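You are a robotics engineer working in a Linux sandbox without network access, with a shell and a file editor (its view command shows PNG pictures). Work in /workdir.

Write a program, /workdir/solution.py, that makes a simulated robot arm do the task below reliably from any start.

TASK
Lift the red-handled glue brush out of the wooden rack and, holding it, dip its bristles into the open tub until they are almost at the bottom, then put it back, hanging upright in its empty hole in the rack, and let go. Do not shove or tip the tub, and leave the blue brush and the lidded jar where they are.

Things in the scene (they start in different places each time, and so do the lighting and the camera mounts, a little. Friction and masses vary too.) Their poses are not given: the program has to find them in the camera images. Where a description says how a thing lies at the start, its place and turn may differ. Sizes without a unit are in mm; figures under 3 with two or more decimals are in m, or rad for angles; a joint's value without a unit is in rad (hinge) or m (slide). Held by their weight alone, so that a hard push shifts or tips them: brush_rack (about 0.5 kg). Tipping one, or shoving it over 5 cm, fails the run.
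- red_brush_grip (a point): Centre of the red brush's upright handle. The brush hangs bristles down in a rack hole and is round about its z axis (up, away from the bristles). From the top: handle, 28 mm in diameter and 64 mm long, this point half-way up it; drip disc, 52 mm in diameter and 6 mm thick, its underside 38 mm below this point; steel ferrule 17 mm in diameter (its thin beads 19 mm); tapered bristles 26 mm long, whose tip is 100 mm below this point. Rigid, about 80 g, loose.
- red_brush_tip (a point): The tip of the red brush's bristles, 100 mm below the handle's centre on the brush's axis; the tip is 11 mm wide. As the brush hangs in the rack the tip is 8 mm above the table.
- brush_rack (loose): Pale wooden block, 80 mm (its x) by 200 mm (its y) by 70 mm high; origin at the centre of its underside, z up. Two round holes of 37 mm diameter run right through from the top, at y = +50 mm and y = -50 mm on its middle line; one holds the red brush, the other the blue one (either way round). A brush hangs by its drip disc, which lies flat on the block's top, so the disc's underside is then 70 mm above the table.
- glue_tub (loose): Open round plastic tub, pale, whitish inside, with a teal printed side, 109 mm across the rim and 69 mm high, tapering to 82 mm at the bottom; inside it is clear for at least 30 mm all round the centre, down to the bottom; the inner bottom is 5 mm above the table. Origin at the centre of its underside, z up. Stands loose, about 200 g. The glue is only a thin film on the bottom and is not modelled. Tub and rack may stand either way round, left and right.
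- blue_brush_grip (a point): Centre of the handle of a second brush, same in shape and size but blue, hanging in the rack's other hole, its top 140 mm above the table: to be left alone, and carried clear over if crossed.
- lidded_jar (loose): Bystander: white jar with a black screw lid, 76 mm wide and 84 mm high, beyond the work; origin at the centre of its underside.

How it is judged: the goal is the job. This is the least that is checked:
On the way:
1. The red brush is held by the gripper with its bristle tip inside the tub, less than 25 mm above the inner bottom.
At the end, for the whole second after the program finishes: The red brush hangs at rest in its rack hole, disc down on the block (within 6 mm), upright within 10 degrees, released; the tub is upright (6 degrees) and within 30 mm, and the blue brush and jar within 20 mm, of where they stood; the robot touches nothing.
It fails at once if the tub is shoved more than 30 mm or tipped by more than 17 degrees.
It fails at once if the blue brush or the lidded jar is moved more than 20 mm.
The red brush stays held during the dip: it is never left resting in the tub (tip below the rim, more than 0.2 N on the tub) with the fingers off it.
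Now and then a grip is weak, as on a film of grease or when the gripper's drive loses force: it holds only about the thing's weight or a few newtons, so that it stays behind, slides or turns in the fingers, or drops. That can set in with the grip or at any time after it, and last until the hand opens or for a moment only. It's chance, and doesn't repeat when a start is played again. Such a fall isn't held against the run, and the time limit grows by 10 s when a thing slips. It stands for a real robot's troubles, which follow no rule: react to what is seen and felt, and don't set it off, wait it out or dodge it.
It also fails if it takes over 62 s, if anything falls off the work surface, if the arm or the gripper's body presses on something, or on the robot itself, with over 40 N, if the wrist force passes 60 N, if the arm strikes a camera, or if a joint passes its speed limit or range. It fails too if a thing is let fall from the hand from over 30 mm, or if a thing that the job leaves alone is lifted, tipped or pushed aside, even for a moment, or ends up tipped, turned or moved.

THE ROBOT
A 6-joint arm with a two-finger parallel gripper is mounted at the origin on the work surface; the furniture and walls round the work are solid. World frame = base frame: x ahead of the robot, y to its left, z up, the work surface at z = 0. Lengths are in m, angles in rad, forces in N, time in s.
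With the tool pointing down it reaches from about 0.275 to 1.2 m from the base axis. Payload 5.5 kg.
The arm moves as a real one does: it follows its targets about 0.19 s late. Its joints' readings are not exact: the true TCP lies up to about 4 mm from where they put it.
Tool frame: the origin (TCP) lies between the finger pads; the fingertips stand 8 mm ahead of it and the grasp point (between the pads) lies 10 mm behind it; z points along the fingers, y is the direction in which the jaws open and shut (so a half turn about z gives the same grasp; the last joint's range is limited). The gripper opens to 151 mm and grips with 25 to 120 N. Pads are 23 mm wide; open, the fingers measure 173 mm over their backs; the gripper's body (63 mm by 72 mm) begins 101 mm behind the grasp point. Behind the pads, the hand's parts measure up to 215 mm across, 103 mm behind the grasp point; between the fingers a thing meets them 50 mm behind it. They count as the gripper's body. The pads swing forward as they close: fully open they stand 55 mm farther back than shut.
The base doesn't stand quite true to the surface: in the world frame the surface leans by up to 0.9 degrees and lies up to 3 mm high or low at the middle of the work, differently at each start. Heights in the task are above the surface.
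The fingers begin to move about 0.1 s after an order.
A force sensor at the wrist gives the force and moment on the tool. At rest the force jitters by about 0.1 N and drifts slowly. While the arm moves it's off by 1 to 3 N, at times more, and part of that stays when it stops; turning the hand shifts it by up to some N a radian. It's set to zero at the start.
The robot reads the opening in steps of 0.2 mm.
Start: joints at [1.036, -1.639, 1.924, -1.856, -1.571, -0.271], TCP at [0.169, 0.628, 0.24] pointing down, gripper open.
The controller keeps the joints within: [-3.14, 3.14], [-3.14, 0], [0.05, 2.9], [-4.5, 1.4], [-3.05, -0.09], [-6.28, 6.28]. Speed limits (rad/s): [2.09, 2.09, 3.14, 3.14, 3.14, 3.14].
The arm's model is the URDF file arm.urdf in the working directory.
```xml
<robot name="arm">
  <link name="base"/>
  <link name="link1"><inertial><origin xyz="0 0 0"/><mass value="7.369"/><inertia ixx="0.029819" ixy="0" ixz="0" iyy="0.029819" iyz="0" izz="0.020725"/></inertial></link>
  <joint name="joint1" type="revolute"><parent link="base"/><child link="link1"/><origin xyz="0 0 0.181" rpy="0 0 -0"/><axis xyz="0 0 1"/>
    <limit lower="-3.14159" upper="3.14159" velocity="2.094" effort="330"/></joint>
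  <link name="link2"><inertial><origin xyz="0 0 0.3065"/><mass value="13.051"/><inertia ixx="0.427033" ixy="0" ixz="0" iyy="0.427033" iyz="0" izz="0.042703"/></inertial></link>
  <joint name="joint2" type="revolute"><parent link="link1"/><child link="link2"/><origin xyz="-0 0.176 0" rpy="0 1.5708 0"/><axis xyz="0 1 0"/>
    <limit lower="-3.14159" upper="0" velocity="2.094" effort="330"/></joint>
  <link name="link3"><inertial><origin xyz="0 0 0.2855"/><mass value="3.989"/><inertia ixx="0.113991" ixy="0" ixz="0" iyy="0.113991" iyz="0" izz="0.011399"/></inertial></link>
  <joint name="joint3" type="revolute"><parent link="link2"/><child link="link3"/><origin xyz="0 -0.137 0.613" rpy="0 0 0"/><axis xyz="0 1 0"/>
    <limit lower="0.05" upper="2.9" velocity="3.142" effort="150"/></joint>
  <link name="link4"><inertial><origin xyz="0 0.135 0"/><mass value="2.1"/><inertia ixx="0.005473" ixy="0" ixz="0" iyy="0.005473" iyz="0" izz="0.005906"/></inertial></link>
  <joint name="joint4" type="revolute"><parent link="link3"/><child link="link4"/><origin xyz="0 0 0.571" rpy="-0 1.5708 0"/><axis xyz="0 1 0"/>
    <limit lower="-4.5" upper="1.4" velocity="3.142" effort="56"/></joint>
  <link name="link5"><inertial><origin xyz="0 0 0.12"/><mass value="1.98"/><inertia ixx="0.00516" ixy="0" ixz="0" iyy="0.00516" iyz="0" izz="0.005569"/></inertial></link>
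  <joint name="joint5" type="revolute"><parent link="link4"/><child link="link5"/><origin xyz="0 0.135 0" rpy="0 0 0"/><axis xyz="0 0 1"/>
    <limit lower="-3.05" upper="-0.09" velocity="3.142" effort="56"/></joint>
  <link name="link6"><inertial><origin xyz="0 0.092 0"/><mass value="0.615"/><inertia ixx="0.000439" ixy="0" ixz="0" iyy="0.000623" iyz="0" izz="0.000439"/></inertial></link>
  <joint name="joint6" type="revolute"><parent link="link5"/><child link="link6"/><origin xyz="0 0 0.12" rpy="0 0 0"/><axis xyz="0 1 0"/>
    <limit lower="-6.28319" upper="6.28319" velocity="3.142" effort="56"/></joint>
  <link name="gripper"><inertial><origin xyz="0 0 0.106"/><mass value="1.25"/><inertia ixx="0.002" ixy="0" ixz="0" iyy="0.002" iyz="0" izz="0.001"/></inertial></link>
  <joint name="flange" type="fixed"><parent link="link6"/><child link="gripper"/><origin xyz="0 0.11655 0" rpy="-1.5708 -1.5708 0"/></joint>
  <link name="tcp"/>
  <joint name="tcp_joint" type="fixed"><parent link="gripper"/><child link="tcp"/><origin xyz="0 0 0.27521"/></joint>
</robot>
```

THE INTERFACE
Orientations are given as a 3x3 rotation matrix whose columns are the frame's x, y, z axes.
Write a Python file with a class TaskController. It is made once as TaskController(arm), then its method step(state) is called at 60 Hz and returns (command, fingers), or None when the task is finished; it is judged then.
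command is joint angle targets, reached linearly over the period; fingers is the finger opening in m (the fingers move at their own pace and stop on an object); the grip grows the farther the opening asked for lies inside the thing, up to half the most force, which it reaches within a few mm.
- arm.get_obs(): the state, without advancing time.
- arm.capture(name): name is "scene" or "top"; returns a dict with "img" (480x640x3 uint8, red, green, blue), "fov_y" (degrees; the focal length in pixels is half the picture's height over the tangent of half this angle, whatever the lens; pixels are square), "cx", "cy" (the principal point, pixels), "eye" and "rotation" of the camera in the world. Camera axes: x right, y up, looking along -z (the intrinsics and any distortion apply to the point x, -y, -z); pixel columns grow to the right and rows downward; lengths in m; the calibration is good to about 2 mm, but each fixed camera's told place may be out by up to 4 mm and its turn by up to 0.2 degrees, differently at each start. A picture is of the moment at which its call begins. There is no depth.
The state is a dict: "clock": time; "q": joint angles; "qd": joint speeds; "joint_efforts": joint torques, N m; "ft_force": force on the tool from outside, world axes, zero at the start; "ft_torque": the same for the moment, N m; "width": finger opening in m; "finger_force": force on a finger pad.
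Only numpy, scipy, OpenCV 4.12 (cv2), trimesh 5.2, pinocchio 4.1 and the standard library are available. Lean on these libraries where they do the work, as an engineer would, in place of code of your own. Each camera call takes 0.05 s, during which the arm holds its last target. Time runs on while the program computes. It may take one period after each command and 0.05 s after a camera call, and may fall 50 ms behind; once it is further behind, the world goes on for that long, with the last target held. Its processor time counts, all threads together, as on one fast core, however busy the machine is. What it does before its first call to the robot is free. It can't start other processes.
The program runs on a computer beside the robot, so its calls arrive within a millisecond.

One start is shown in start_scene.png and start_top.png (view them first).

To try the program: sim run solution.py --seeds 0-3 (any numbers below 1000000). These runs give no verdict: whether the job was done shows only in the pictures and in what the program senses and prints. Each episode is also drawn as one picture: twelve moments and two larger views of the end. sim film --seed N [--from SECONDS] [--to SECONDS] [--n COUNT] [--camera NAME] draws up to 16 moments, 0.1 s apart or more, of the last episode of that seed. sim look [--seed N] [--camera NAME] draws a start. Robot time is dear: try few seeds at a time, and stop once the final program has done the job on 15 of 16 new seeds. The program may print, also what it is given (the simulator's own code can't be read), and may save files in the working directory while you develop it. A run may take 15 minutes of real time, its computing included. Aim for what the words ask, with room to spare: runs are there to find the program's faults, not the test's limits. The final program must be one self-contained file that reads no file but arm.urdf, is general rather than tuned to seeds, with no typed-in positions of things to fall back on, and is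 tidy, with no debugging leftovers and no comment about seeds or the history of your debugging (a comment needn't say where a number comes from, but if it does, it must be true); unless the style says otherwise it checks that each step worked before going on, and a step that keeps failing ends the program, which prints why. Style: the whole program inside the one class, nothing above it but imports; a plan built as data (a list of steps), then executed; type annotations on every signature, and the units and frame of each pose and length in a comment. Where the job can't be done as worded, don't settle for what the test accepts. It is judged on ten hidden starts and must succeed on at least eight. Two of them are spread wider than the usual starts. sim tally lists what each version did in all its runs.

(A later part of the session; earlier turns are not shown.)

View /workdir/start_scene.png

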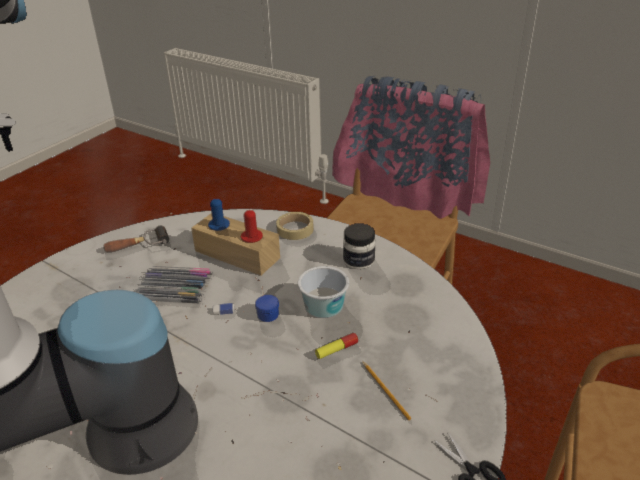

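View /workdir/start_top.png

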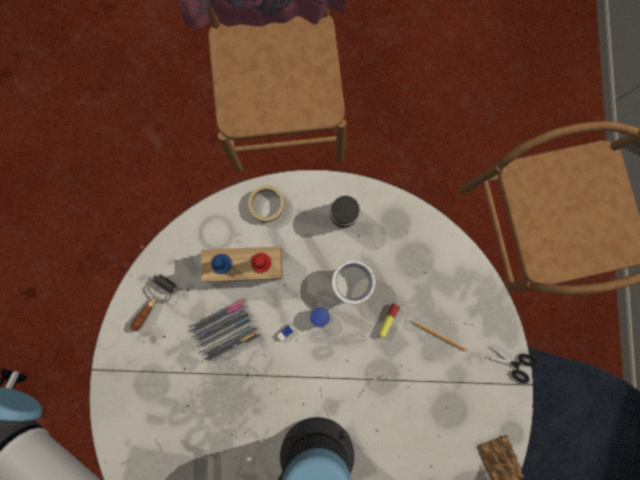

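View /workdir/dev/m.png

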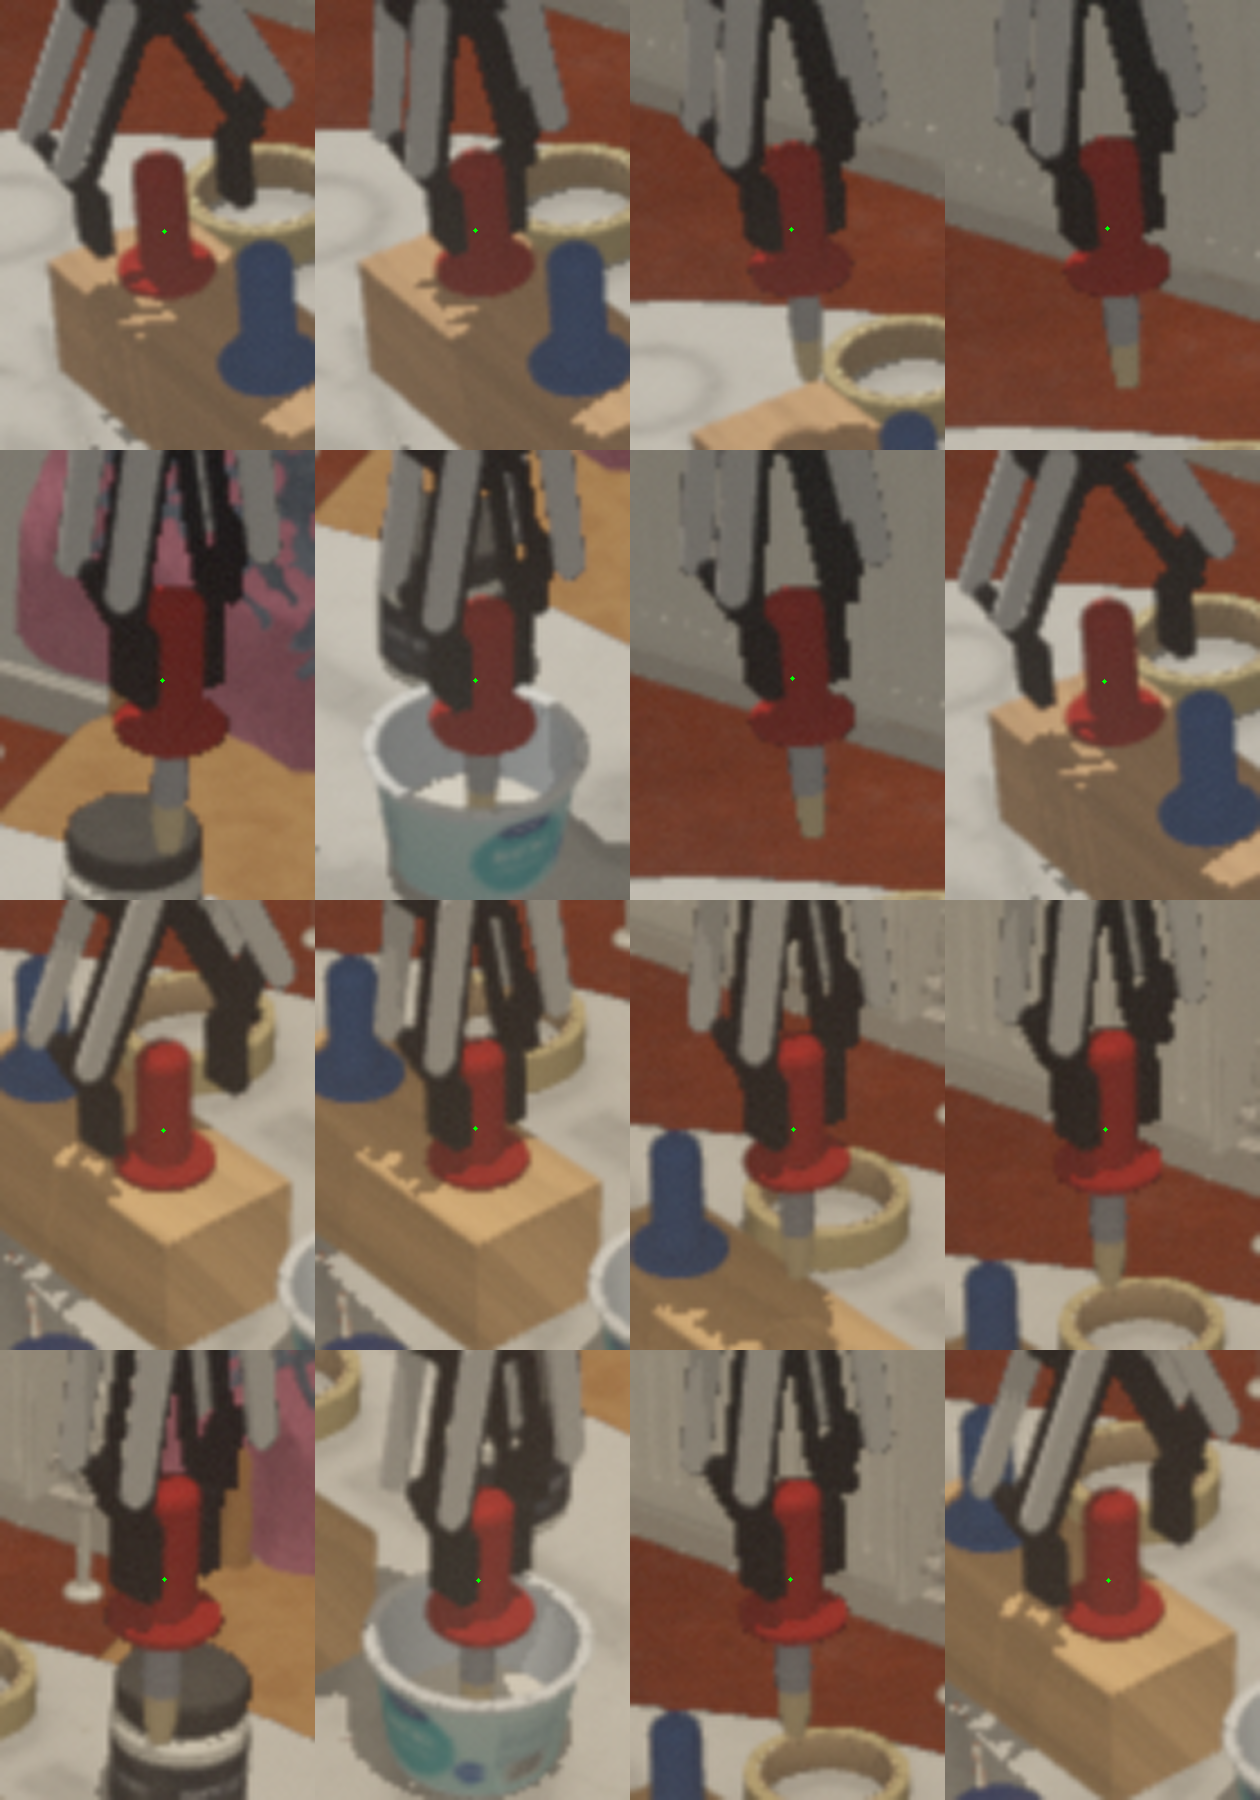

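```bash
cd /workdir; cat > solution.py <<'E'
from __future__ import annotations

from collections import Counter, deque
from collections.abc import Callable, Generator
from itertools import product
from typing import Any, NamedTuple

import cv2
import numpy as np
import pinocchio as pin
from scipy.interpolate import CubicSpline
from scipy.optimize import least_squares
from scipy.special import expit


class TaskController:
    """Dips the red glue brush into the tub and hangs it back in its rack.

    Units are m, rad, N and s. Points and poses are in the world frame unless noted, and
    heights are above the work surface. The "hand frame" is the tool frame moved back to the
    grasp point, and a "hand pose" is that frame in the world.

    A plan is a list of steps. Each step checks its own result and raises Fault if it is
    wrong; the rest of the plan is then replaced by one that fits where the brush is.
    """

    UP = np.array([0.0, 0.0, 1.0])  # unit vector, world frame
    PERIOD = 1 / 60  # s
    MAX_FAILURES = 4  # of any one step

    # The things.
    TIP_LENGTH = 0.100  # m, from the handle's centre to the bristle tip
    HANDLE = ((-0.032, 0.014), (0.027, 0.014), (0.032, 0.009))  # m, brush frame: (z, radius)
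    DISC = ((-0.038, 0.026), (-0.032, 0.026))  # m, brush frame: (z, radius)
    DISC_RADIUS = 0.026  # m
    HANG_HEIGHT = 0.108  # m, of the handle's centre while a brush hangs in the rack
    BRUSH_TOP = 0.140  # m, height of a hanging brush
    RACK_TOP = 0.070  # m, height
    RACK_HALF = np.array([0.040, 0.100])  # m, rack frame: half sizes in x and y
    HOLE_PITCH = 0.100  # m
    TUB_RADIUS, TUB_LIP_RADIUS = 0.0545, 0.0485  # m, outer and inner edge of the rim
    TUB_TOP, TUB_FLOOR = 0.069, 0.005  # m, heights
    JAR_RADIUS, JAR_TOP = 0.038, 0.084  # m, radius and height

    # The hand.
    GRASP_POINT = pin.SE3(np.eye(3), np.array([0.0, 0.0, -0.010]))  # m, tool frame
    # m, hand frame, sections of the hand: (z, half size in x, half size in y beyond the jaws)
    HAND_SECTIONS = ((0.018, 0.012, 0.011), (0.0, 0.012, 0.012), (-0.022, 0.016, 0.022),
                     (-0.048, 0.016, 0.032), (-0.075, 0.020, 0.030), (-0.101, 0.032, 0.025),
                     (-0.150, 0.036, 0.025), (-0.210, 0.045, 0.025), (-0.270, 0.055, 0.030),
                     (-0.380, 0.070, 0.045))
    WRIST_DEPTH = 0.382  # m, from the grasp point back to the fifth joint's axis
    WRIST_MIN_RADIUS = 0.280  # m, from the base axis
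    OPEN, AJAR, NARROW, SHUT = 0.068, 0.056, 0.042, 0.017  # m, finger openings
    HELD_WIDTHS = (0.021, 0.033)  # m, openings that mean the handle is between the pads
    FIRM_GRIP = 30.0  # N, on a pad

    # The motions.
    CARRY_CLEARANCE = 0.045  # m, under the tip: room for the handle to slide in the fingers
    TRAVEL_HEIGHT = 0.230  # m, of the empty hand's grasp point
    DIP_GAP, DIP_MAX_GAP = 0.009, 0.018  # m, tip above the tub's floor: aimed at, accepted
    SLIP = 0.006  # m, a shift of the held brush that counts as a slip
    FREE_ACCELERATION, CARRY_ACCELERATION = 1.4, 0.7  # m/s^2, peaks
    FEEL_SPEED, TOUCH_SPEED = 0.025, 0.008  # m/s, where contact is possible, expected
    BUMP_FORCE, TOUCH_FORCE = 18.0, 3.5  # N, changes that stop a fast move, a slow move

    class Fault(Exception):
        """A step did not have the result it should."""

    class Step(NamedTuple):
        name: str
        action: Callable[..., Generator]
        args: tuple = ()

    class Brush(NamedTuple):
        """Pose of a brush, in the world frame or the hand frame."""

        centre: np.ndarray  # m, centre of the handle
        axis: np.ndarray  # unit vector, away from the bristles

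        @property
        def tip(self) -> np.ndarray:
            return self.centre - TaskController.TIP_LENGTH * self.axis  # m, same frame

        def moved(self, pose: pin.SE3) -> TaskController.Brush:
            """The same brush in the frame in which `pose` (m) is given."""
            return self._replace(centre=pose.act(self.centre), axis=pose.rotation @ self.axis)

    class Option(NamedTuple):
        """One way to place the hand."""

        pose: pin.SE3  # m, hand pose
        opening: float  # m
        cost: float

    class Patch(NamedTuple):
        """The part of a picture round a brush."""

        camera: TaskController.Camera
        pixels: np.ndarray  # 2 x N, column and row
        mask: np.ndarray  # N, from 0 to 1: how much each pixel has the handle's colour

    class Camera:
        """A fixed pinhole camera, white-balanced on the work surface."""

        CELL = 0.002  # m, side of a cell in a plan view
        CORNER = np.array([0.2, -0.55])  # m, world x and y of a plan view's first cell
        CELLS = (550, 350)  # along world y, along world x

        def __init__(self, arm: Any, name: str) -> None:
            self.arm, self.name = arm, name
            shot = arm.capture(name)
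            focal = shot["img"].shape[0] / 2 / np.tan(np.radians(shot["fov_y"]) / 2)  # pixels
            lens = np.array([[focal, 0, shot["cx"]], [0, focal, shot["cy"]], [0, 0, 1]])
            self.matrix = lens @ np.diag([1, -1, -1]) @ np.asarray(shot["rotation"]).T
            self.eye = np.array(shot["eye"], float)  # m, world frame
            surface = self.plan_view(shot["img"], 0.0).reshape(-1, 3)
            palest = surface.min(axis=1)
            bright = surface[palest >= np.percentile(palest, 70)]
            self.white = np.median(bright, axis=0).astype(np.float32)
            self.fixed_red = np.zeros(shot["img"].shape[:2], np.float32)  # all but the brush

        def picture(self, frames: int) -> np.ndarray:
            """Mean of some frames, scaled so that the work surface is 1 in each channel."""
            total = sum(self.arm.capture(self.name)["img"].astype(np.float32)
                        for _ in range(frames))
            return total / (frames * self.white)

        def project(self, points: np.ndarray) -> np.ndarray:
            """Pixels of points (m, world frame)."""
            rays = (points - self.eye) @ self.matrix.T
            return rays[..., :2] / rays[..., 2:]

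        def point_at(self, pixel: np.ndarray, height: float) -> np.ndarray:
            """The point (m, world frame) at a height (m) on a pixel's ray."""
            ray = np.linalg.solve(self.matrix, [*pixel, 1.0])
            return self.eye + ray * (height - self.eye[2]) / ray[2]

        def plan_view(self, image: np.ndarray, height: float) -> np.ndarray:
            """The image laid on the level plane at a height (m): rows along x, columns y."""
            offset = np.append(self.CORNER, height) - self.eye  # m, world axes
            warp = self.matrix @ np.column_stack([[0, self.CELL, 0], [self.CELL, 0, 0], offset])
            return cv2.warpPerspective(image, warp, self.CELLS,
                                       flags=cv2.INTER_LINEAR | cv2.WARP_INVERSE_MAP)

    def __init__(self, arm: Any) -> None:
        cv2.setNumThreads(1)
        self.model = pin.buildModelFromUrdf("arm.urdf")
        self.data = self.model.createData()
        self.tcp = self.model.getFrameId("tcp")
        self.state = arm.get_obs()
        self.top, self.scene = self.Camera(arm, "top"), self.Camera(arm, "scene")
        self.lookout = np.array(self.state["q"])  # rad, joints: the arm hides nothing here
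        self.target = self.lookout.copy()  # rad, joints as commanded
        self.opening = self.OPEN  # m, as commanded
        self.forces: deque[np.ndarray] = deque(maxlen=6)  # N, world axes, latest readings
        self.hand_error = np.zeros(3)  # m, world axes: hand as seen minus hand as reckoned
        self.places: dict[str, np.ndarray] = {}  # m, world frame: hole, blue, tub, jar
        self.brush: TaskController.Brush | None = None  # world frame, as last seen let go
        self.held: TaskController.Brush | None = None  # hand frame, while in the fingers
        self.held_as_hung = False  # it still sits in the fingers as when taken from the rack
        self.dipped = False
        self.failures: Counter[str] = Counter()
        self.program = self._execute()

    def step(self, state: dict[str, Any]) -> tuple[np.ndarray, float] | None:
        """Joint targets (rad) and finger opening (m) for this period, or None at the end."""
        self.state = state
        self.forces.append(np.array(state["ft_force"]))
        try:
            next(self.program)
        except StopIteration:
            return None
        return self.target, self.opening

    # ---------------------------------------------------------------- the plan

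    def _plan(self, after_fault: bool) -> list[Step]:
        """The steps that lead on from where things stand; none once the job is done."""
        step = self.Step
        take = [step("reach for the brush", self._reach),
                step("grip the handle", self._grip)]
        dip = [step("lift the brush out of the rack", self._lift, ("tub",)),
               step("carry it to the tub", self._carry, ("tub",)),
               step("dip it", self._dip)]
        hang = [step("lift it clear", self._lift, ("hole",)),
                step("carry it to the rack", self._carry, ("hole",)),
                step("lower it into its hole", self._hang),
                step("let go", self._release)]
        look = [step("withdraw", self._withdraw),
                step("find the brush", self._find_brush)]
        confirm = [step("confirm that it hangs", self._confirm)]

        if not self.places:
            return [step("find the things", self._survey)]
        if self.held is not None:
            return hang + look + confirm
        if after_fault:
            return look
        if not self._hanging():
            return take + hang + look + confirm
        return [] if self.dipped else take + dip + hang + look + confirm

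    def _execute(self) -> Generator:
        """Runs plans until the job is done or one step has failed too often."""
        plan = self._plan(after_fault=False)
        while plan:
            step = plan.pop(0)
            try:
                yield from step.action(*step.args)
                plan = plan or self._plan(after_fault=False)
            except self.Fault as fault:
                self.failures[step.name] += 1
                print(f"{self.state['clock']:.1f} s: '{step.name}' failed: {fault}")
                if self.failures[step.name] >= self.MAX_FAILURES:
                    print(f"Giving up: '{step.name}' keeps failing: {fault}")
                    return
                plan = self._plan(after_fault=True)
        print(f"{self.state['clock']:.1f} s: the brush has been dipped and hangs in its hole")

    # ---------------------------------------------------------------- the steps

    def _survey(self) -> Generator:
        """Finds the things, and makes the two cameras agree on the red brush."""
        yield
        cameras = (self.top, self.scene)
        pictures = [camera.picture(2) for camera in cameras]
        redness = [self._redness(picture) for picture in pictures]
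        reds = [self._ramp(image, 0.15, 0.35) for image in redness]
        blues = [self._ramp((p[..., 2] - p[..., 0]) / (p[..., 2] + 0.05), 0.15, 0.3)
                 for p in pictures]

        rough = self.Brush(self._find_hanging(reds, "red brush"), self.UP)
        seen = [self._fit([self._patch(camera, mask, rough.centre)], [rough], np.eye(3)[:2])
                for camera, mask in zip(cameras, reds)]
        # The scene camera tells bearing as well as the top camera, but range less well.
        sight = self._sight_line(rough.centre)
        gap = seen[1].centre - seen[0].centre  # m, world axes
        hole = seen[0].centre + 0.5 * gap - 0.3 * (gap @ sight) * sight  # m, world frame
        for camera, brush in zip(cameras, seen):
            camera.eye += hole - brush.centre

        blue = self._find_hanging(blues, "blue brush")  # m, world frame
        if abs(np.linalg.norm(blue - hole) - self.HOLE_PITCH) > 0.02:
            raise self.Fault("the two brushes found are not one hole apart")
        self.places = {"hole": hole, "blue": blue, "tub": self._find_tub(pictures),
                       "jar": self._find_jar(pictures)}
        self.brush = self.Brush(hole, self.UP)
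        for camera, image in zip(cameras, redness):
            patch = self._patch(camera, image, hole)
            columns, rows = patch.pixels[:, self._outline_distance(patch, self.brush) < 4]
            image[rows.astype(int), columns.astype(int)] = 0.0
            camera.fixed_red = cv2.dilate(cv2.blur(image, (3, 3)), np.ones((3, 3)))

    def _reach(self) -> Generator:
        """Brings the open fingers down on either side of the handle."""
        grasp = self._choose(self._grasp_options(), self.TRAVEL_HEIGHT)
        self.opening = grasp.opening
        yield from self._move(self._at_height(grasp.pose, self.TRAVEL_HEIGHT), settle=False)
        yield from self._move(self._raised(grasp.pose, 0.015))
        if (yield from self._feel(grasp.pose, self.FEEL_SPEED)):
            yield from self._move(self._raised(self._goal(), 0.004))

    def _grip(self) -> Generator:
        """Closes on the handle and notes how the brush sits in the fingers."""
        while self.opening > self.SHUT:
            self.opening = max(self.SHUT, self.opening - 0.06 * self.PERIOD)
            yield
        yield from self._wait(0.3)
        if not self._handle_in_fingers():
            raise self.Fault(f"the fingers stopped at {self.state['width'] * 1000:.0f} mm")
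        if self.state["finger_force"] < self.FIRM_GRIP:
            raise self.Fault("the grip is weak")

        brush, hand = self.brush, self._hand()
        self.held_as_hung = self._hanging()
        if self.held_as_hung:
            # The jaws have centred the brush, so it shows where they really are.
            jaws = hand.rotation[:, 1]
            patch = self._red_patch(self.scene, self.scene.picture(1), brush.centre)
            brush = self._fit([patch], [self.Brush(brush.centre, self.UP)], jaws[None])
            if self._coverage(patch, brush) > 0.4:
                self.hand_error += jaws * ((brush.centre - hand.translation) @ jaws)
        centre, axis = brush.moved(self._hand().inverse())  # hand frame
        in_plane = np.array([1.0, 0.0, 1.0])
        self.held = self.Brush(centre * in_plane, self._unit(axis * in_plane))

    def _lift(self, place: str) -> Generator:
        """Raises the brush until it clears all that lies on the way to a place."""
        height = self._carry_height(place)  # m, of the grasp point
        if height > self._goal().translation[2]:
            yield from self._move(self._at_height(self._goal(), height))
        self._check_hold(must_be_sound=place == "tub")

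    def _carry(self, place: str) -> Generator:
        """Takes the brush, at its present height, to stand upright over a place."""
        height = self._goal().translation[2]  # m, of the grasp point
        yield from self._move(self._at_height(self._placing(place), height))
        self._check_hold(must_be_sound=place == "tub")

    def _dip(self) -> Generator:
        """Lowers the tip to just above the tub's floor."""
        bottom = self._placing("tub")
        yield from self._move(self._raised(bottom, 0.010))
        touched = yield from self._feel(bottom, self.FEEL_SPEED)
        if touched:
            yield from self._move(self._raised(self._goal(), 0.004))
        self._check_hold(must_be_sound=False)
        tip = self.held.moved(self._hand()).tip  # m, world frame
        gap = tip[2] - self.TUB_FLOOR  # m
        if gap > self.DIP_MAX_GAP or np.linalg.norm((tip - self.places["tub"])[:2]) > 0.03:
            raise self.Fault(f"the tip is not at the tub's floor ({gap * 1000:.0f} mm above)")
        self.dipped = True

    def _hang(self) -> Generator:
        """Threads the brush into its hole and lowers it until the disc rests on the rack."""
        depth = self.RACK_TOP - (self.HANG_HEIGHT - self.TIP_LENGTH)  # m, of the hung tip
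        for _ in range(3):
            mouth = self._raised(self._placing("hole"), depth + 0.012)
            yield from self._move(self._at_height(mouth, max(mouth.translation[2],
                                                             self._goal().translation[2])))
            yield from self._move(mouth)
            if not self._check_hold(must_be_sound=False):
                break
        seat = self._placing("hole")
        yield from self._move(self._at_height(seat, self._goal().translation[2]))
        touched = yield from self._feel(self._raised(seat, 0.005), self.FEEL_SPEED)
        if not touched:
            yield from self._feel(self._raised(seat, -0.006), self.TOUCH_SPEED)
        self._check_hold(must_be_sound=False)
        excess = self.held.moved(self._hand()).centre[2] - self.HANG_HEIGHT  # m
        if excess > 0.010:
            yield from self._move(self._raised(self._goal(), 0.020))
            raise self.Fault(f"the brush stopped {excess * 1000:.0f} mm above its seat")

    def _release(self) -> Generator:
        """Opens the fingers."""
        self.held, self.opening = None, self.AJAR
        yield from self._wait(0.5)
        if self.state["width"] < self.AJAR - 0.005:
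            raise self.Fault("the fingers did not open")

    def _withdraw(self) -> Generator:
        """Takes the empty hand straight up, then out of the cameras' way."""
        if self._handle_in_fingers():
            self.opening = self.NARROW
            yield from self._wait(0.4)
        if np.allclose(self.target, self.lookout):
            return
        height = max(self.TRAVEL_HEIGHT, self._goal().translation[2])  # m, of the grasp point
        above = self._at_height(self._goal(), height)
        yield from self._move(above, settle=False)
        upright = self._turn(above.rotation[:, 2], -self.UP) @ above.rotation
        yield from self._move(pin.SE3(upright, above.translation), settle=False)
        yield from self._follow(np.linspace(self.target, self.lookout, 4), 1.0)
        yield from self._settle()

    def _find_brush(self) -> Generator:
        """Finds the red brush however it lies, and the tub again if it is still needed."""
        yield
        cameras = (self.top, self.scene)
        pictures = [camera.picture(2) for camera in cameras]
        mask = cv2.medianBlur((self._brush_red(self.top, pictures[0]) > 0.5).astype(np.uint8), 3)
        count, _, stats, centroids = cv2.connectedComponentsWithStats(mask)
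        if count < 2 or stats[1:, cv2.CC_STAT_AREA].max() < 60:
            raise self.Fault("the red brush is not to be seen")
        pixel = centroids[1 + stats[1:, cv2.CC_STAT_AREA].argmax()]

        middles = [self.top.point_at(pixel, z) for z in (0.025, 0.05, 0.075, 0.1)]  # m, world
        axes = [self.UP] + [
            np.array([np.sin(tilt) * np.cos(turn), np.sin(tilt) * np.sin(turn), np.cos(tilt)])
            for tilt, turn in product(np.radians([45, 75, 100]), np.radians(range(0, 360, 30)))]
        guesses = [self.Brush(middle + 0.010 * axis, axis)
                   for middle, axis in product(middles, axes)]
        patches = [self._red_patch(camera, picture, middles[1], reach)
                   for camera, picture, reach in zip(cameras, pictures, (26, 44))]
        patches = [patch for patch in patches if patch.mask.sum() > 30]
        brush = self._fit(patches, guesses, np.eye(3), np.eye(3), resting=True)
        if self._coverage(patches[0], brush) < 0.5:
            raise self.Fault("the red thing seen does not have the brush's shape")
        self.brush = brush
        if not self.dipped and self._hanging():
            self.places["tub"] = self._find_tub(pictures)

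    def _confirm(self) -> Generator:
        """Checks that the brush was seen hanging in its hole."""
        yield
        if not self._hanging():
            raise self.Fault("the brush does not hang in its hole")

    # ---------------------------------------------------------------- checks

    def _hanging(self) -> bool:
        """Whether the brush, as last seen, hangs upright in its hole with its disc down."""
        offset = self.brush.centre - self.places["hole"]  # m, world axes
        return bool(np.linalg.norm(offset[:2]) < 0.014 and abs(offset[2]) < 0.005
                    and self.brush.axis[2] > np.cos(np.radians(9)))

    def _handle_in_fingers(self) -> bool:
        return bool(self.HELD_WIDTHS[0] < self.state["width"] < self.HELD_WIDTHS[1])

    def _check_not_lost(self) -> None:
        """Stops the arm if the brush has left the fingers."""
        if self.held is not None and not self._handle_in_fingers():
            self.held = None
            self.target = np.array(self.state["q"])
            raise self.Fault("the brush slipped out of the fingers")

    def _check_hold(self, must_be_sound: bool) -> bool:
        """Looks at the held brush, notes how it now sits and tells whether it has slipped."""
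        self._check_not_lost()
        seen = self._see_held()  # hand frame
        slipped = seen is not None and self.SLIP < max(
            np.linalg.norm(seen.centre - self.held.centre),
            np.linalg.norm(seen.tip - self.held.tip))
        if slipped:
            self.held_as_hung = False
        if seen is not None and not self.held_as_hung:
            self.held = seen
        if must_be_sound and slipped:
            raise self.Fault("the brush has shifted in the fingers")
        if must_be_sound and self.state["finger_force"] < self.FIRM_GRIP:
            raise self.Fault("the grip has gone weak")
        return bool(slipped)

    # ---------------------------------------------------------------- seeing

    @staticmethod
    def _ramp(values: np.ndarray, low: float | np.ndarray, high: float | np.ndarray) -> np.ndarray:
        return np.clip((values - low) / (high - low), 0.0, 1.0)

    @staticmethod
    def _redness(picture: np.ndarray) -> np.ndarray:
        """High for pure red at any brightness, low for brown, orange and pink."""
        red, green, blue = cv2.split(picture)
        return (red - green - 2.5 * np.abs(green - blue)) / (red + 0.05)

    def _brush_red(self, camera: Camera, picture: np.ndarray) -> np.ndarray:
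        """Mask of the red that does not belong to the surroundings."""
        floor = np.maximum(0.15, camera.fixed_red + 0.03)
        return self._ramp(self._redness(picture), floor, floor + 0.2)

    def _kernel_grid(self) -> tuple[np.ndarray, np.ndarray, np.ndarray]:
        """World x, y and radius (m, from the middle) of the cells of a plan-view filter."""
        x, y = np.mgrid[-32:33, -32:33] * self.Camera.CELL
        return x, y, np.hypot(x, y) + 1e-9

    def _disc_score(self, plan: np.ndarray, radius: float) -> np.ndarray:
        """How well a disc of this radius (m) stands out at each cell of a plan-view mask."""
        distance = self._kernel_grid()[2]  # m
        disc = distance < radius
        surround = (distance > radius + 0.004) & (distance < radius + 0.012)
        return cv2.filter2D(plan, -1, disc / disc.sum() - surround / surround.sum())

    def _agreed_peak(self, top: np.ndarray, scene: np.ndarray,
                     height: float) -> tuple[np.ndarray, float]:
        """The point (m, world frame, at a height in m) both plan-view scores favour."""
        slack = cv2.getStructuringElement(cv2.MORPH_ELLIPSE, (17, 17))
        score = np.maximum(top, 0) * cv2.dilate(np.maximum(scene, 0), slack)
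        cell = np.unravel_index(score.argmax(), score.shape)
        point = np.append(self.Camera.CORNER + self.Camera.CELL * np.array(cell), height)
        return point, float(score[cell])

    def _find_hanging(self, masks: list[np.ndarray], name: str) -> np.ndarray:
        """Handle centre (m, world frame) of the hanging brush in the colour masks."""
        disc = self.top.plan_view(masks[0], self.HANG_HEIGHT + self.DISC[1][0])
        handle = self.scene.plan_view(masks[1], self.HANG_HEIGHT + 0.01)
        centre, score = self._agreed_peak(self._disc_score(disc, self.DISC_RADIUS),
                                          cv2.blur(handle, (9, 9)), self.HANG_HEIGHT)
        if score < 0.3:
            raise self.Fault(f"no {name} hangs in view")
        return centre

    def _find_tub(self, pictures: list[np.ndarray]) -> np.ndarray:
        """Centre of the tub's underside (m, world frame), from its pale rim's inner edge."""
        x, y, distance = self._kernel_grid()
        ring = np.exp(-0.5 * ((distance - self.TUB_LIP_RADIUS) / 0.0015) ** 2)
        ring /= ring.sum()
        scores = []
        for camera, picture in zip((self.top, self.scene), pictures):
            red, _, blue = cv2.split(camera.plan_view(picture, self.TUB_TOP))
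            shade = np.log(red + 0.1)
            along_x, along_y = (cv2.Sobel(shade, -1, *order) / 8 for order in ((0, 1), (1, 0)))
            weight = self._ramp(blue / (red + 0.01), 0.7, 0.85) / np.sqrt(
                along_x ** 2 + along_y ** 2 + 0.02 ** 2)
            outward = (cv2.filter2D(along_x * weight, -1, ring * x / distance)
                       + cv2.filter2D(along_y * weight, -1, ring * y / distance))
            scores.append(outward * self._ramp(cv2.blur(blue, (21, 21)), 0.3, 0.55))
        centre, score = self._agreed_peak(*scores, 0.0)
        if score < 0.15:
            raise self.Fault("no open tub is in view")
        return centre

    def _find_jar(self, pictures: list[np.ndarray]) -> np.ndarray:
        """Centre of the jar's underside (m, world frame), from its black lid."""
        scores = [self._disc_score(
            camera.plan_view(1 - self._ramp(picture.max(axis=2), 0.35, 0.6), self.JAR_TOP),
            self.JAR_RADIUS) for camera, picture in zip((self.top, self.scene), pictures)]
        return self._agreed_peak(*scores, 0.0)[0]

    def _patch(self, camera: Camera, mask: np.ndarray, point: np.ndarray,
               reach: int = 30) -> Patch:
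        """The square of a mask within `reach` pixels of a point (m, world frame)."""
        limit = np.array(mask.shape[::-1]) - reach - 1
        column, row = np.clip(camera.project(point), reach, limit).astype(int)
        rows, columns = np.mgrid[row - reach:row + reach + 1, column - reach:column + reach + 1]
        pixels = np.array([columns.ravel(), rows.ravel()], float)
        return self.Patch(camera, pixels, mask[rows, columns].ravel())

    def _red_patch(self, camera: Camera, picture: np.ndarray, point: np.ndarray,
                   reach: int = 30) -> Patch:
        """The brush's red within `reach` pixels of a point (m, world frame)."""
        return self._patch(camera, self._brush_red(camera, picture), point, reach)

    def _outline_distance(self, patch: Patch, brush: Brush) -> np.ndarray:
        """How far (pixels) each pixel lies outside the handle and disc of a brush (world)."""
        camera = patch.camera
        across = self._unit(np.cross(brush.axis, brush.centre - camera.eye) + 1e-9)
        angles = np.linspace(0, 2 * np.pi, 24, endpoint=False)
        circle = (np.outer(np.cos(angles), across)
                  + np.outer(np.sin(angles), np.cross(brush.axis, across)))
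        side = camera.project(brush.centre + 0.01 * across) - camera.project(brush.centre)
        angles += np.arctan2(side[1], side[0])
        normals = np.column_stack([np.cos(angles), np.sin(angles)])
        extents = normals @ patch.pixels
        distances = []
        for part in (self.HANDLE, self.DISC):
            hull = camera.project(np.vstack([brush.centre + z * brush.axis + radius * circle
                                             for z, radius in part]))
            distances.append((extents - (normals @ hull.T).max(axis=1)[:, None]).max(axis=0))
        return np.minimum(*distances)

    def _coverage(self, patch: Patch, brush: Brush) -> float:
        """The share of the outline of a brush (world frame) that has its colour."""
        inside = self._outline_distance(patch, brush) < 0
        return float(patch.mask[inside].sum() / max(inside.sum(), 1))

    def _fit(self, patches: list[Patch], guesses: list[Brush], shifts: np.ndarray,
             turns: np.ndarray = np.zeros((0, 3)), resting: bool = False) -> Brush:
        """The brush (world frame) whose outline best fits the patches.

        It starts from the best guesses and may move along the rows of `shifts` and turn about
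        the rows of `turns` (unit vectors, world frame). A resting brush is drawn gently down
        to the work surface, which settles its height if only one camera sees it.
        """
        def varied(steps: np.ndarray, start: TaskController.Brush) -> TaskController.Brush:
            shift = 0.003 * steps[:len(shifts)] @ shifts  # m, world axes
            turn = 0.1 * steps[len(shifts):] @ turns  # rad, world axes
            return self.Brush(start.centre + shift, pin.exp3(turn) @ start.axis)

        def misfit(steps: np.ndarray, start: TaskController.Brush) -> np.ndarray:
            brush = varied(steps, start)
            errors = np.concatenate([expit(-2 * self._outline_distance(patch, brush)) - patch.mask
                                     for patch in patches])
            errors[errors > 0] *= 0.4  # missing colour may just be hidden
            lowest = min(brush.centre[2] + z * brush.axis[2] - radius * np.hypot(*brush.axis[:2])
                         for z, radius in (*self.HANDLE, *self.DISC, (-self.TIP_LENGTH, 0.005)))
            return np.concatenate([errors, 0.05 * steps, [resting * lowest / 0.02]])

        still = np.zeros(len(shifts) + len(turns))
        order = np.argsort([np.square(misfit(still, guess)).sum() for guess in guesses])
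        starts = [guesses[index] for index in order[:3 if resting else 1]]
        fits = [least_squares(misfit, still, args=(start,), max_nfev=20, ftol=1e-3)
                for start in starts]
        best = int(np.argmin([fit.cost for fit in fits]))
        return varied(fits[best].x, starts[best])

    def _see_held(self) -> Brush | None:
        """The held brush (hand frame) as the scene camera sees it, or None if it can't."""
        hand = self._hand()
        x, jaws, z = hand.rotation.T
        if abs(jaws @ self._sight_line(hand.translation)) < 0.3:
            return None
        brush = self.held.moved(hand)
        patch = self._red_patch(self.scene, self.scene.picture(1), brush.centre, 36)
        guesses = []
        for turn, slide in product(np.radians(range(-60, 61, 20)), (-0.012, 0, 0.012, 0.024, 0.036)):
            swing = pin.exp3(turn * jaws)
            axis = swing @ brush.axis
            guesses.append(self.Brush(
                hand.translation + swing @ (brush.centre - hand.translation) - slide * axis, axis))
        seen = self._fit([patch], guesses, np.array([x, z]), jaws[None])
        return seen.moved(hand.inverse()) if self._coverage(patch, seen) > 0.35 else None

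    def _sight_line(self, point: np.ndarray) -> np.ndarray:
        """Level unit vector (world frame) from the scene camera to a point (m, world frame)."""
        return self._unit((point - self.scene.eye) * [1.0, 1.0, 0.0])

    # ---------------------------------------------------------------- choosing hand poses

    def _grasp_options(self) -> list[Option]:
        """Ways to take the handle: along its axis if it hangs, else also aslant."""
        centre, axis = self.brush
        if self._hanging():
            axis, slants, spots = self.UP, [0.0], [(0.0, 0.0, self.OPEN)]
        else:
            slants = np.radians(range(0, 81, 10))  # between the hand and the brush's axis
            # m: up the handle from its centre, back from its axis, finger opening
            spots = list(product((0.0, 0.008, 0.016, 0.024), (0.0, 0.004, 0.008),
                                 (self.AJAR, self.NARROW)))
        level = self._unit(np.cross(self.UP, axis) + [1e-6, 0.0, 0.0])
        options = []
        for roll, slant in product(np.radians(range(0, 360, 15)), slants):
            jaws = pin.exp3(roll * axis) @ level
            back = np.cross(axis, jaws)
            z = -np.cos(slant) * axis - np.sin(slant) * back
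            lean = np.arccos(np.clip(-z[2], -1.0, 1.0))  # rad, of the hand from the vertical
            if lean > np.radians(56):
                continue
            for (along, off, opening), y in product(spots, (jaws, -jaws)):
                pose = pin.SE3(np.column_stack([np.cross(y, z), y, z]),
                               centre + along * axis + off * back)
                cost = (slant ** 2 + lean ** 2 + 3 * abs(jaws[2]) + 25 * along + 50 * off
                        + 0.6 * (opening == self.NARROW))
                options.append(self.Option(pose, opening, cost))
        return options

    def _placing(self, place: str) -> pin.SE3:
        """The hand pose (m) that holds the brush upright and fully down in the tub or hole."""
        centre = self.places[place].copy()  # m, world frame, of the handle
        if place == "tub":
            centre[2] = self.TUB_FLOOR + self.DIP_GAP + self.TIP_LENGTH
        rotation = self._goal().rotation
        upright = self._turn(rotation @ self.held.axis, self.UP) @ rotation
        options = []
        for yaw in np.radians(range(0, 360, 15)):
            turned = pin.exp3(yaw * self.UP) @ upright
            pose = pin.SE3(turned, centre - turned @ self.held.centre)
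            options.append(self.Option(pose, self.AJAR, 0.3 * (yaw != 0)))
        return self._choose(options, self._goal().translation[2]).pose

    def _choose(self, options: list[Option], height: float) -> Option:
        """The best option that the arm can come down to from a height (m, grasp point)."""
        rotation = self._goal().rotation
        gaps = self._clearances(options)  # m
        costs = []
        for (pose, _, cost), gap in zip(options, gaps):
            turn = np.linalg.norm(pin.log3(rotation.T @ pose.rotation))  # rad
            # The held brush is measured best with the jaws at 45 degrees to the camera.
            view = abs(abs(pose.rotation[:, 1] @ self._sight_line(pose.translation)) - 0.7)
            costs.append(cost + 400 * max(0.0, 0.006 - gap) + 0.2 * turn + 3 * view ** 2)
        for index in np.argsort(costs):
            if gaps[index] < -0.003:
                continue
            pose = options[index].pose
            above = self._path(self.target, self._at_height(pose, height))
            if above is not None and self._path(above[-1], pose) is not None:
                return options[index]
        raise self.Fault("there is no clear pose for the hand within reach")

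    def _clearances(self, options: list[Option]) -> np.ndarray:
        """For each option, the least gap (m) from the hand to the surface or a known thing."""
        z, half_x, beyond = np.array(self.HAND_SECTIONS).T
        hulls = {opening: np.vstack([np.column_stack([x * half_x, y * (opening / 2 + beyond), z])
                                     for x, y in product((-1, 0, 1), (-1, -0.7, 0, 0.7, 1))])
                 for opening in {option.opening for option in options}}  # m, hand frame
        points = np.array([hulls[opening] @ pose.rotation.T + pose.translation
                           for pose, opening, _ in options])  # m, world frame
        level, heights = points[..., :2], points[..., 2]

        hole, blue = self.places["hole"][:2], self.places["blue"][:2]
        along = self._unit(blue - hole)
        in_rack = (level - (hole + blue) / 2) @ np.array([[along[1], -along[0]], along]).T
        beside_rack = (np.abs(in_rack) - self.RACK_HALF).max(axis=-1)
        gaps = np.minimum(heights, np.maximum(beside_rack, heights - self.RACK_TOP))
        for name, radius, top in (("blue", self.DISC_RADIUS + 0.005, self.BRUSH_TOP + 0.005),
                                  ("tub", self.TUB_RADIUS, self.TUB_TOP),
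                                  ("jar", self.JAR_RADIUS + 0.005, self.JAR_TOP + 0.005)):
            beside = np.linalg.norm(level - self.places[name][:2], axis=-1) - radius
            gaps = np.minimum(gaps, np.maximum(beside, heights - top))
        return gaps.min(axis=1)

    def _carry_height(self, place: str) -> float:
        """Height (m) of the grasp point at which the held brush clears all on its way."""
        hand = self._goal()
        brush = self.held.moved(hand)
        length = float(np.linalg.norm(self.held.tip))  # m, from the grasp point
        upright = brush.axis[2] > np.cos(np.radians(10))
        if upright and np.linalg.norm((brush.tip - self.places[place])[:2]) < 0.008:
            return float(hand.translation[2])
        way = self._arc(hand.translation, self.places[place], np.linspace(0, 1, 40))
        passing = np.linalg.norm((way - self.places["blue"])[:, :2], axis=1).min()  # m
        over_blue = not upright or passing < 2 * self.DISC_RADIUS + 0.025
        return (self.BRUSH_TOP if over_blue else self.JAR_TOP) + self.CARRY_CLEARANCE + length

    # ---------------------------------------------------------------- geometry

    @staticmethod
    def _unit(vector: np.ndarray) -> np.ndarray:
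        return vector / np.linalg.norm(vector)

    @staticmethod
    def _turn(start: np.ndarray, end: np.ndarray) -> np.ndarray:
        """The smallest rotation that takes one direction to another."""
        return pin.Quaternion.FromTwoVectors(start, end).matrix()

    def _raised(self, pose: pin.SE3, rise: float) -> pin.SE3:
        """A pose (m, world frame) moved up by `rise` (m)."""
        return pin.SE3(pose.rotation, pose.translation + rise * self.UP)

    def _at_height(self, pose: pin.SE3, height: float) -> pin.SE3:
        """A pose (m, world frame) moved up or down to a height (m)."""
        return self._raised(pose, height - pose.translation[2])

    @staticmethod
    def _arc(start: np.ndarray, end: np.ndarray, shares: np.ndarray) -> np.ndarray:
        """Points between two points (m, world frame), swinging round the base axis."""
        first, last = (np.array([np.hypot(x, y), np.arctan2(y, x), z]) for x, y, z in (start, end))
        radius, bearing, height = (first + np.outer(shares, last - first)).T
        return np.column_stack([radius * np.cos(bearing), radius * np.sin(bearing), height])

    def _pose(self, joints: np.ndarray) -> pin.SE3:
        """The hand pose (m) at these joint angles (rad)."""
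        pin.framesForwardKinematics(self.model, self.data, joints)
        pose = self.data.oMf[self.tcp] * self.GRASP_POINT
        return pin.SE3(pose.rotation, pose.translation + self.hand_error)

    def _hand(self) -> pin.SE3:
        """The hand pose (m) as measured."""
        return self._pose(np.asarray(self.state["q"]))

    def _goal(self) -> pin.SE3:
        """The hand pose (m) as commanded."""
        return self._pose(self.target)

    def _solve(self, pose: pin.SE3, joints: np.ndarray) -> np.ndarray | None:
        """Joint angles (rad) near `joints` for a hand pose (m), or None if out of reach."""
        if np.hypot(*pose.act(np.array([0, 0, -self.WRIST_DEPTH]))[:2]) < self.WRIST_MIN_RADIUS:
            return None
        for _ in range(15):
            error = pin.log6(self._pose(joints).actInv(pose)).vector
            if np.abs(error).max() < 1e-6:
                inside = ((joints > self.model.lowerPositionLimit + 0.15)
                          & (joints < self.model.upperPositionLimit - 0.15))
                return joints if inside.all() else None
            jacobian = pin.computeFrameJacobian(self.model, self.data, joints, self.tcp)
            change = np.linalg.solve(self.GRASP_POINT.actionInverse @ jacobian, error)
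            joints = joints + np.clip(change, -0.3, 0.3)
        return None

    def _path(self, joints: np.ndarray, goal: pin.SE3) -> np.ndarray | None:
        """Joint angles (rad) along the way to a hand pose (m), or None if out of reach.

        The hand's lean from the vertical and its turn about it each change evenly.
        """
        start = self._pose(joints)
        leans = [pin.log3(self._turn(-self.UP, pose.rotation[:, 2])) for pose in (start, goal)]
        first, last = (pin.exp3(-lean) @ pose.rotation for lean, pose in zip(leans, (start, goal)))
        yaw = pin.log3(last @ first.T)  # rad, world axes
        shares = np.linspace(0, 1, 21)[1:]
        path = [joints]
        for share, point in zip(shares, self._arc(start.translation, goal.translation, shares)):
            lean = leans[0] + share * (leans[1] - leans[0])  # rad, world axes
            joints = self._solve(pin.SE3(pin.exp3(lean) @ pin.exp3(share * yaw) @ first, point),
                                 joints)
            if joints is None:
                return None
            path.append(joints)
        return np.array(path)

    # ---------------------------------------------------------------- moving

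    def _route(self, goal: pin.SE3) -> tuple[np.ndarray, float]:
        """The joint path (rad) to a hand pose (m), and the distance (m) to it."""
        path = self._path(self.target, goal)
        if path is None:
            raise self.Fault("the way there is out of reach")
        return path, float(np.linalg.norm(goal.translation - self._goal().translation))

    def _move(self, goal: pin.SE3, settle: bool = True) -> Generator:
        """Moves smoothly through free space to a hand pose (m)."""
        path, distance = self._route(goal)
        if np.abs(path[-1] - path[0]).max() > 3e-4:
            acceleration = self.FREE_ACCELERATION if self.held is None else self.CARRY_ACCELERATION
            yield from self._follow(path, np.sqrt(5.8 * distance / acceleration))
        if settle:
            yield from self._settle()

    def _follow(self, path: np.ndarray, least_time: float) -> Generator:
        """Runs along a joint path (rad) with least jerk, well within the speed limits."""
        rates = np.abs(np.diff(path, axis=0)).max(axis=0) * (len(path) - 1)  # rad per path
        duration = max(least_time, (1.875 * rates / (0.65 * self.model.velocityLimit)).max())
        times = np.linspace(0, 1, int(duration / self.PERIOD) + 8)[1:]
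        shares = times ** 3 * (10 - 15 * times + 6 * times ** 2)
        if (yield from self._track(path, shares, self.BUMP_FORCE)):
            raise self.Fault("the hand bumped into something")

    def _feel(self, goal: pin.SE3, speed: float) -> Generator[None, None, bool]:
        """Creeps (m/s) towards a hand pose (m) and tells whether a touch stopped it."""
        path, distance = self._route(goal)
        shares = np.linspace(0, 1, int(distance / speed / self.PERIOD) + 2)[1:]
        lag = np.ones(int(0.3 / self.PERIOD))
        touched = yield from self._track(path, np.append(shares, lag), self.TOUCH_FORCE)
        yield from self._settle()
        return touched

    def _track(self, path: np.ndarray, shares: np.ndarray,
               force_limit: float) -> Generator[None, None, bool]:
        """Commands points of a joint path (rad); stops, and says so, if the force (N) jumps."""
        baseline = np.mean(self.forces, axis=0)  # N, world axes
        for joints in CubicSpline(np.linspace(0, 1, len(path)), path)(shares):
            self.target = joints
            yield
            self._check_not_lost()
            if np.linalg.norm((self.forces[-1] + self.forces[-2]) / 2 - baseline) > force_limit:
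                self.target = np.array(self.state["q"])
                return True
        return False

    def _settle(self) -> Generator:
        """Waits for the arm to catch up with its target."""
        for _ in range(int(0.6 / self.PERIOD)):
            yield
            self._check_not_lost()
            if np.abs(self.state["q"] - self.target).max() < 0.001:
                return

    def _wait(self, duration: float) -> Generator:
        """Holds still for a time (s)."""
        for _ in range(round(duration / self.PERIOD)):
            yield
E
cat > dev/off.py <<'E'
import sys,os,pickle,time,numpy as np,glob
os.chdir('/workdir'); sys.path.insert(0,'.')
from solution import TaskController as TC
np.set_printoptions(precision=4,suppress=True,linewidth=200)
class Arm:
    def __init__(s,d): s.d=d; s.i=0
    def get_obs(s): return s.d['state']
    def capture(s,n): s.i+=1; return s.d[n][s.i%len(s.d[n])]
def make(d):
    c=TC(Arm(d)); return c
if __name__=="__main__":
  for f in sorted(glob.glob('dev/s*.pkl')):
    c=make(pickle.load(open(f,'rb'))); sc=[]
    o=c._agreed_peak
    def ap(a,b,h):
        r=o(a,b,h); import cv2
        a2=a.copy(); j=((r[0][:2]-c.Camera.CORNER)/.002).astype(int); cv2.circle(a2,(int(j[1]),int(j[0])),20,0,-1)
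        sc.append((round(r[1],2),round(o(a2,b,h)[1],2))); return r
    c._agreed_peak=ap
    t=time.process_time(); list(c._survey()); t1=time.process_time()-t
    P=c.places; t=time.process_time(); list(c._find_brush()); t2=time.process_time()-t
    print(f,sc[:4],P['hole'][:2],'pitch %.1f'%(1000*np.linalg.norm(P['hole']-P['blue'])),P['tub'][:2],P['jar'][:2],'|',(c.brush.centre-P['hole'])*1000,'%.1f'%np.degrees(np.arccos(c.brush.axis[2])),'%.2f %.2f'%(t1,t2))
E
OMP_NUM_THREADS=1 python3 dev/off.py
```

```text
dev/s0.pkl [(0.85, 0.0), (0.87, 0.01), (0.56, 0.15), (0.51, 0.04)] [0.5068 0.0833] pitch 101.1 [ 0.528 -0.15 ] [ 0.662 -0.058] | [ 2.2866  1.7793 -1.8059] 4.1 0.27 0.76
dev/s1.pkl [(0.83, 0.01), (0.88, 0.02), (0.34, 0.14), (0.62, 0.05)] [ 0.5637 -0.1818] pitch 102.2 [0.532 0.278] [ 0.654 -0.048] | [ 2.8646  1.2453 -2.2076] 4.3 0.27 0.67
dev/s10.pkl [(0.78, 0.01), (0.84, 0.0), (0.49, 0.17), (0.38, 0.02)] [0.4782 0.0195] pitch 99.9 [ 0.466 -0.124] [ 0.638 -0.024] | [ 3.4528  2.5391 -2.6374] 5.9 0.27 0.59
dev/s11.pkl [(0.87, 0.0), (0.87, 0.0), (0.74, 0.16), (0.64, 0.07)] [0.447  0.1348] pitch 101.4 [ 0.432 -0.15 ] [ 0.618 -0.028] | [ 2.1075  1.9691 -1.8032] 3.9 0.22 0.67
dev/s2.pkl [(0.87, 0.0), (0.87, 0.0), (0.7, 0.16), (0.48, 0.11)] [0.5005 0.1651] pitch 101.3 [ 0.602 -0.09 ] [0.522 0.026] | [ 1.345   1.1659 -1.3687] 2.3 0.24 0.63
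dev/s3.pkl [(0.86, 0.01), (0.89, 0.0), (0.36, 0.12), (0.57, 0.05)] [ 0.4658 -0.0333] pitch 97.0 [0.514 0.218] [ 0.662 -0.02 ] | [ 1.8429  1.3546 -1.8402] 3.1 0.24 0.71
dev/s4.pkl [(0.85, 0.01), (0.87, 0.0), (0.48, 0.1), (0.45, 0.06)] [0.5114 0.0977] pitch 98.0 [ 0.47  -0.212] [ 0.664 -0.016] | [ 2.664   2.2882 -2.1501] 4.8 0.22 0.64
dev/s5.pkl [(0.84, 0.01), (0.87, 0.44), (0.71, 0.07), (0.43, 0.07)] [ 0.5759 -0.1654] pitch 98.0 [0.446 0.122] [ 0.638 -0.03 ] | [ 2.0859  0.9172 -1.8711] 2.8 0.25 0.69
dev/s6.pkl [(0.79, 0.01), (0.77, 0.0), (0.57, 0.11), (0.33, 0.06)] [ 0.5161 -0.0146] pitch 96.7 [ 0.446 -0.144] [0.638 0.008] | [ 2.8658  1.9321 -2.3879] 4.4 0.24 0.66
dev/s7.pkl [(0.9, 0.01), (0.89, 0.03), (0.7, 0.12), (0.49, 0.06)] [0.4931 0.0378] pitch 99.7 [0.512 0.172] [ 0.616 -0.034] | [ 2.3154  1.7133 -1.7683] 4.2 0.24 0.64
dev/s8.pkl [(0.86, 0.02), (0.85, 0.0), (0.43, 0.07), (0.39, 0.05)] [0.5129 0.2147] pitch 96.2 [ 0.458 -0.236] [ 0.624 -0.022] | [ 0.6262  0.7048 -0.8669] 1.2 0.28 0.84
dev/s9.pkl [(0.89, 0.01), (0.88, 0.82), (0.63, 0.13), (0.52, 0.06)] [ 0.583  -0.2056] pitch 97.9 [0.45 0.13] [ 0.658 -0.036] | [ 1.0357  0.5958 -1.1757] 1.5 0.26 0.63
```

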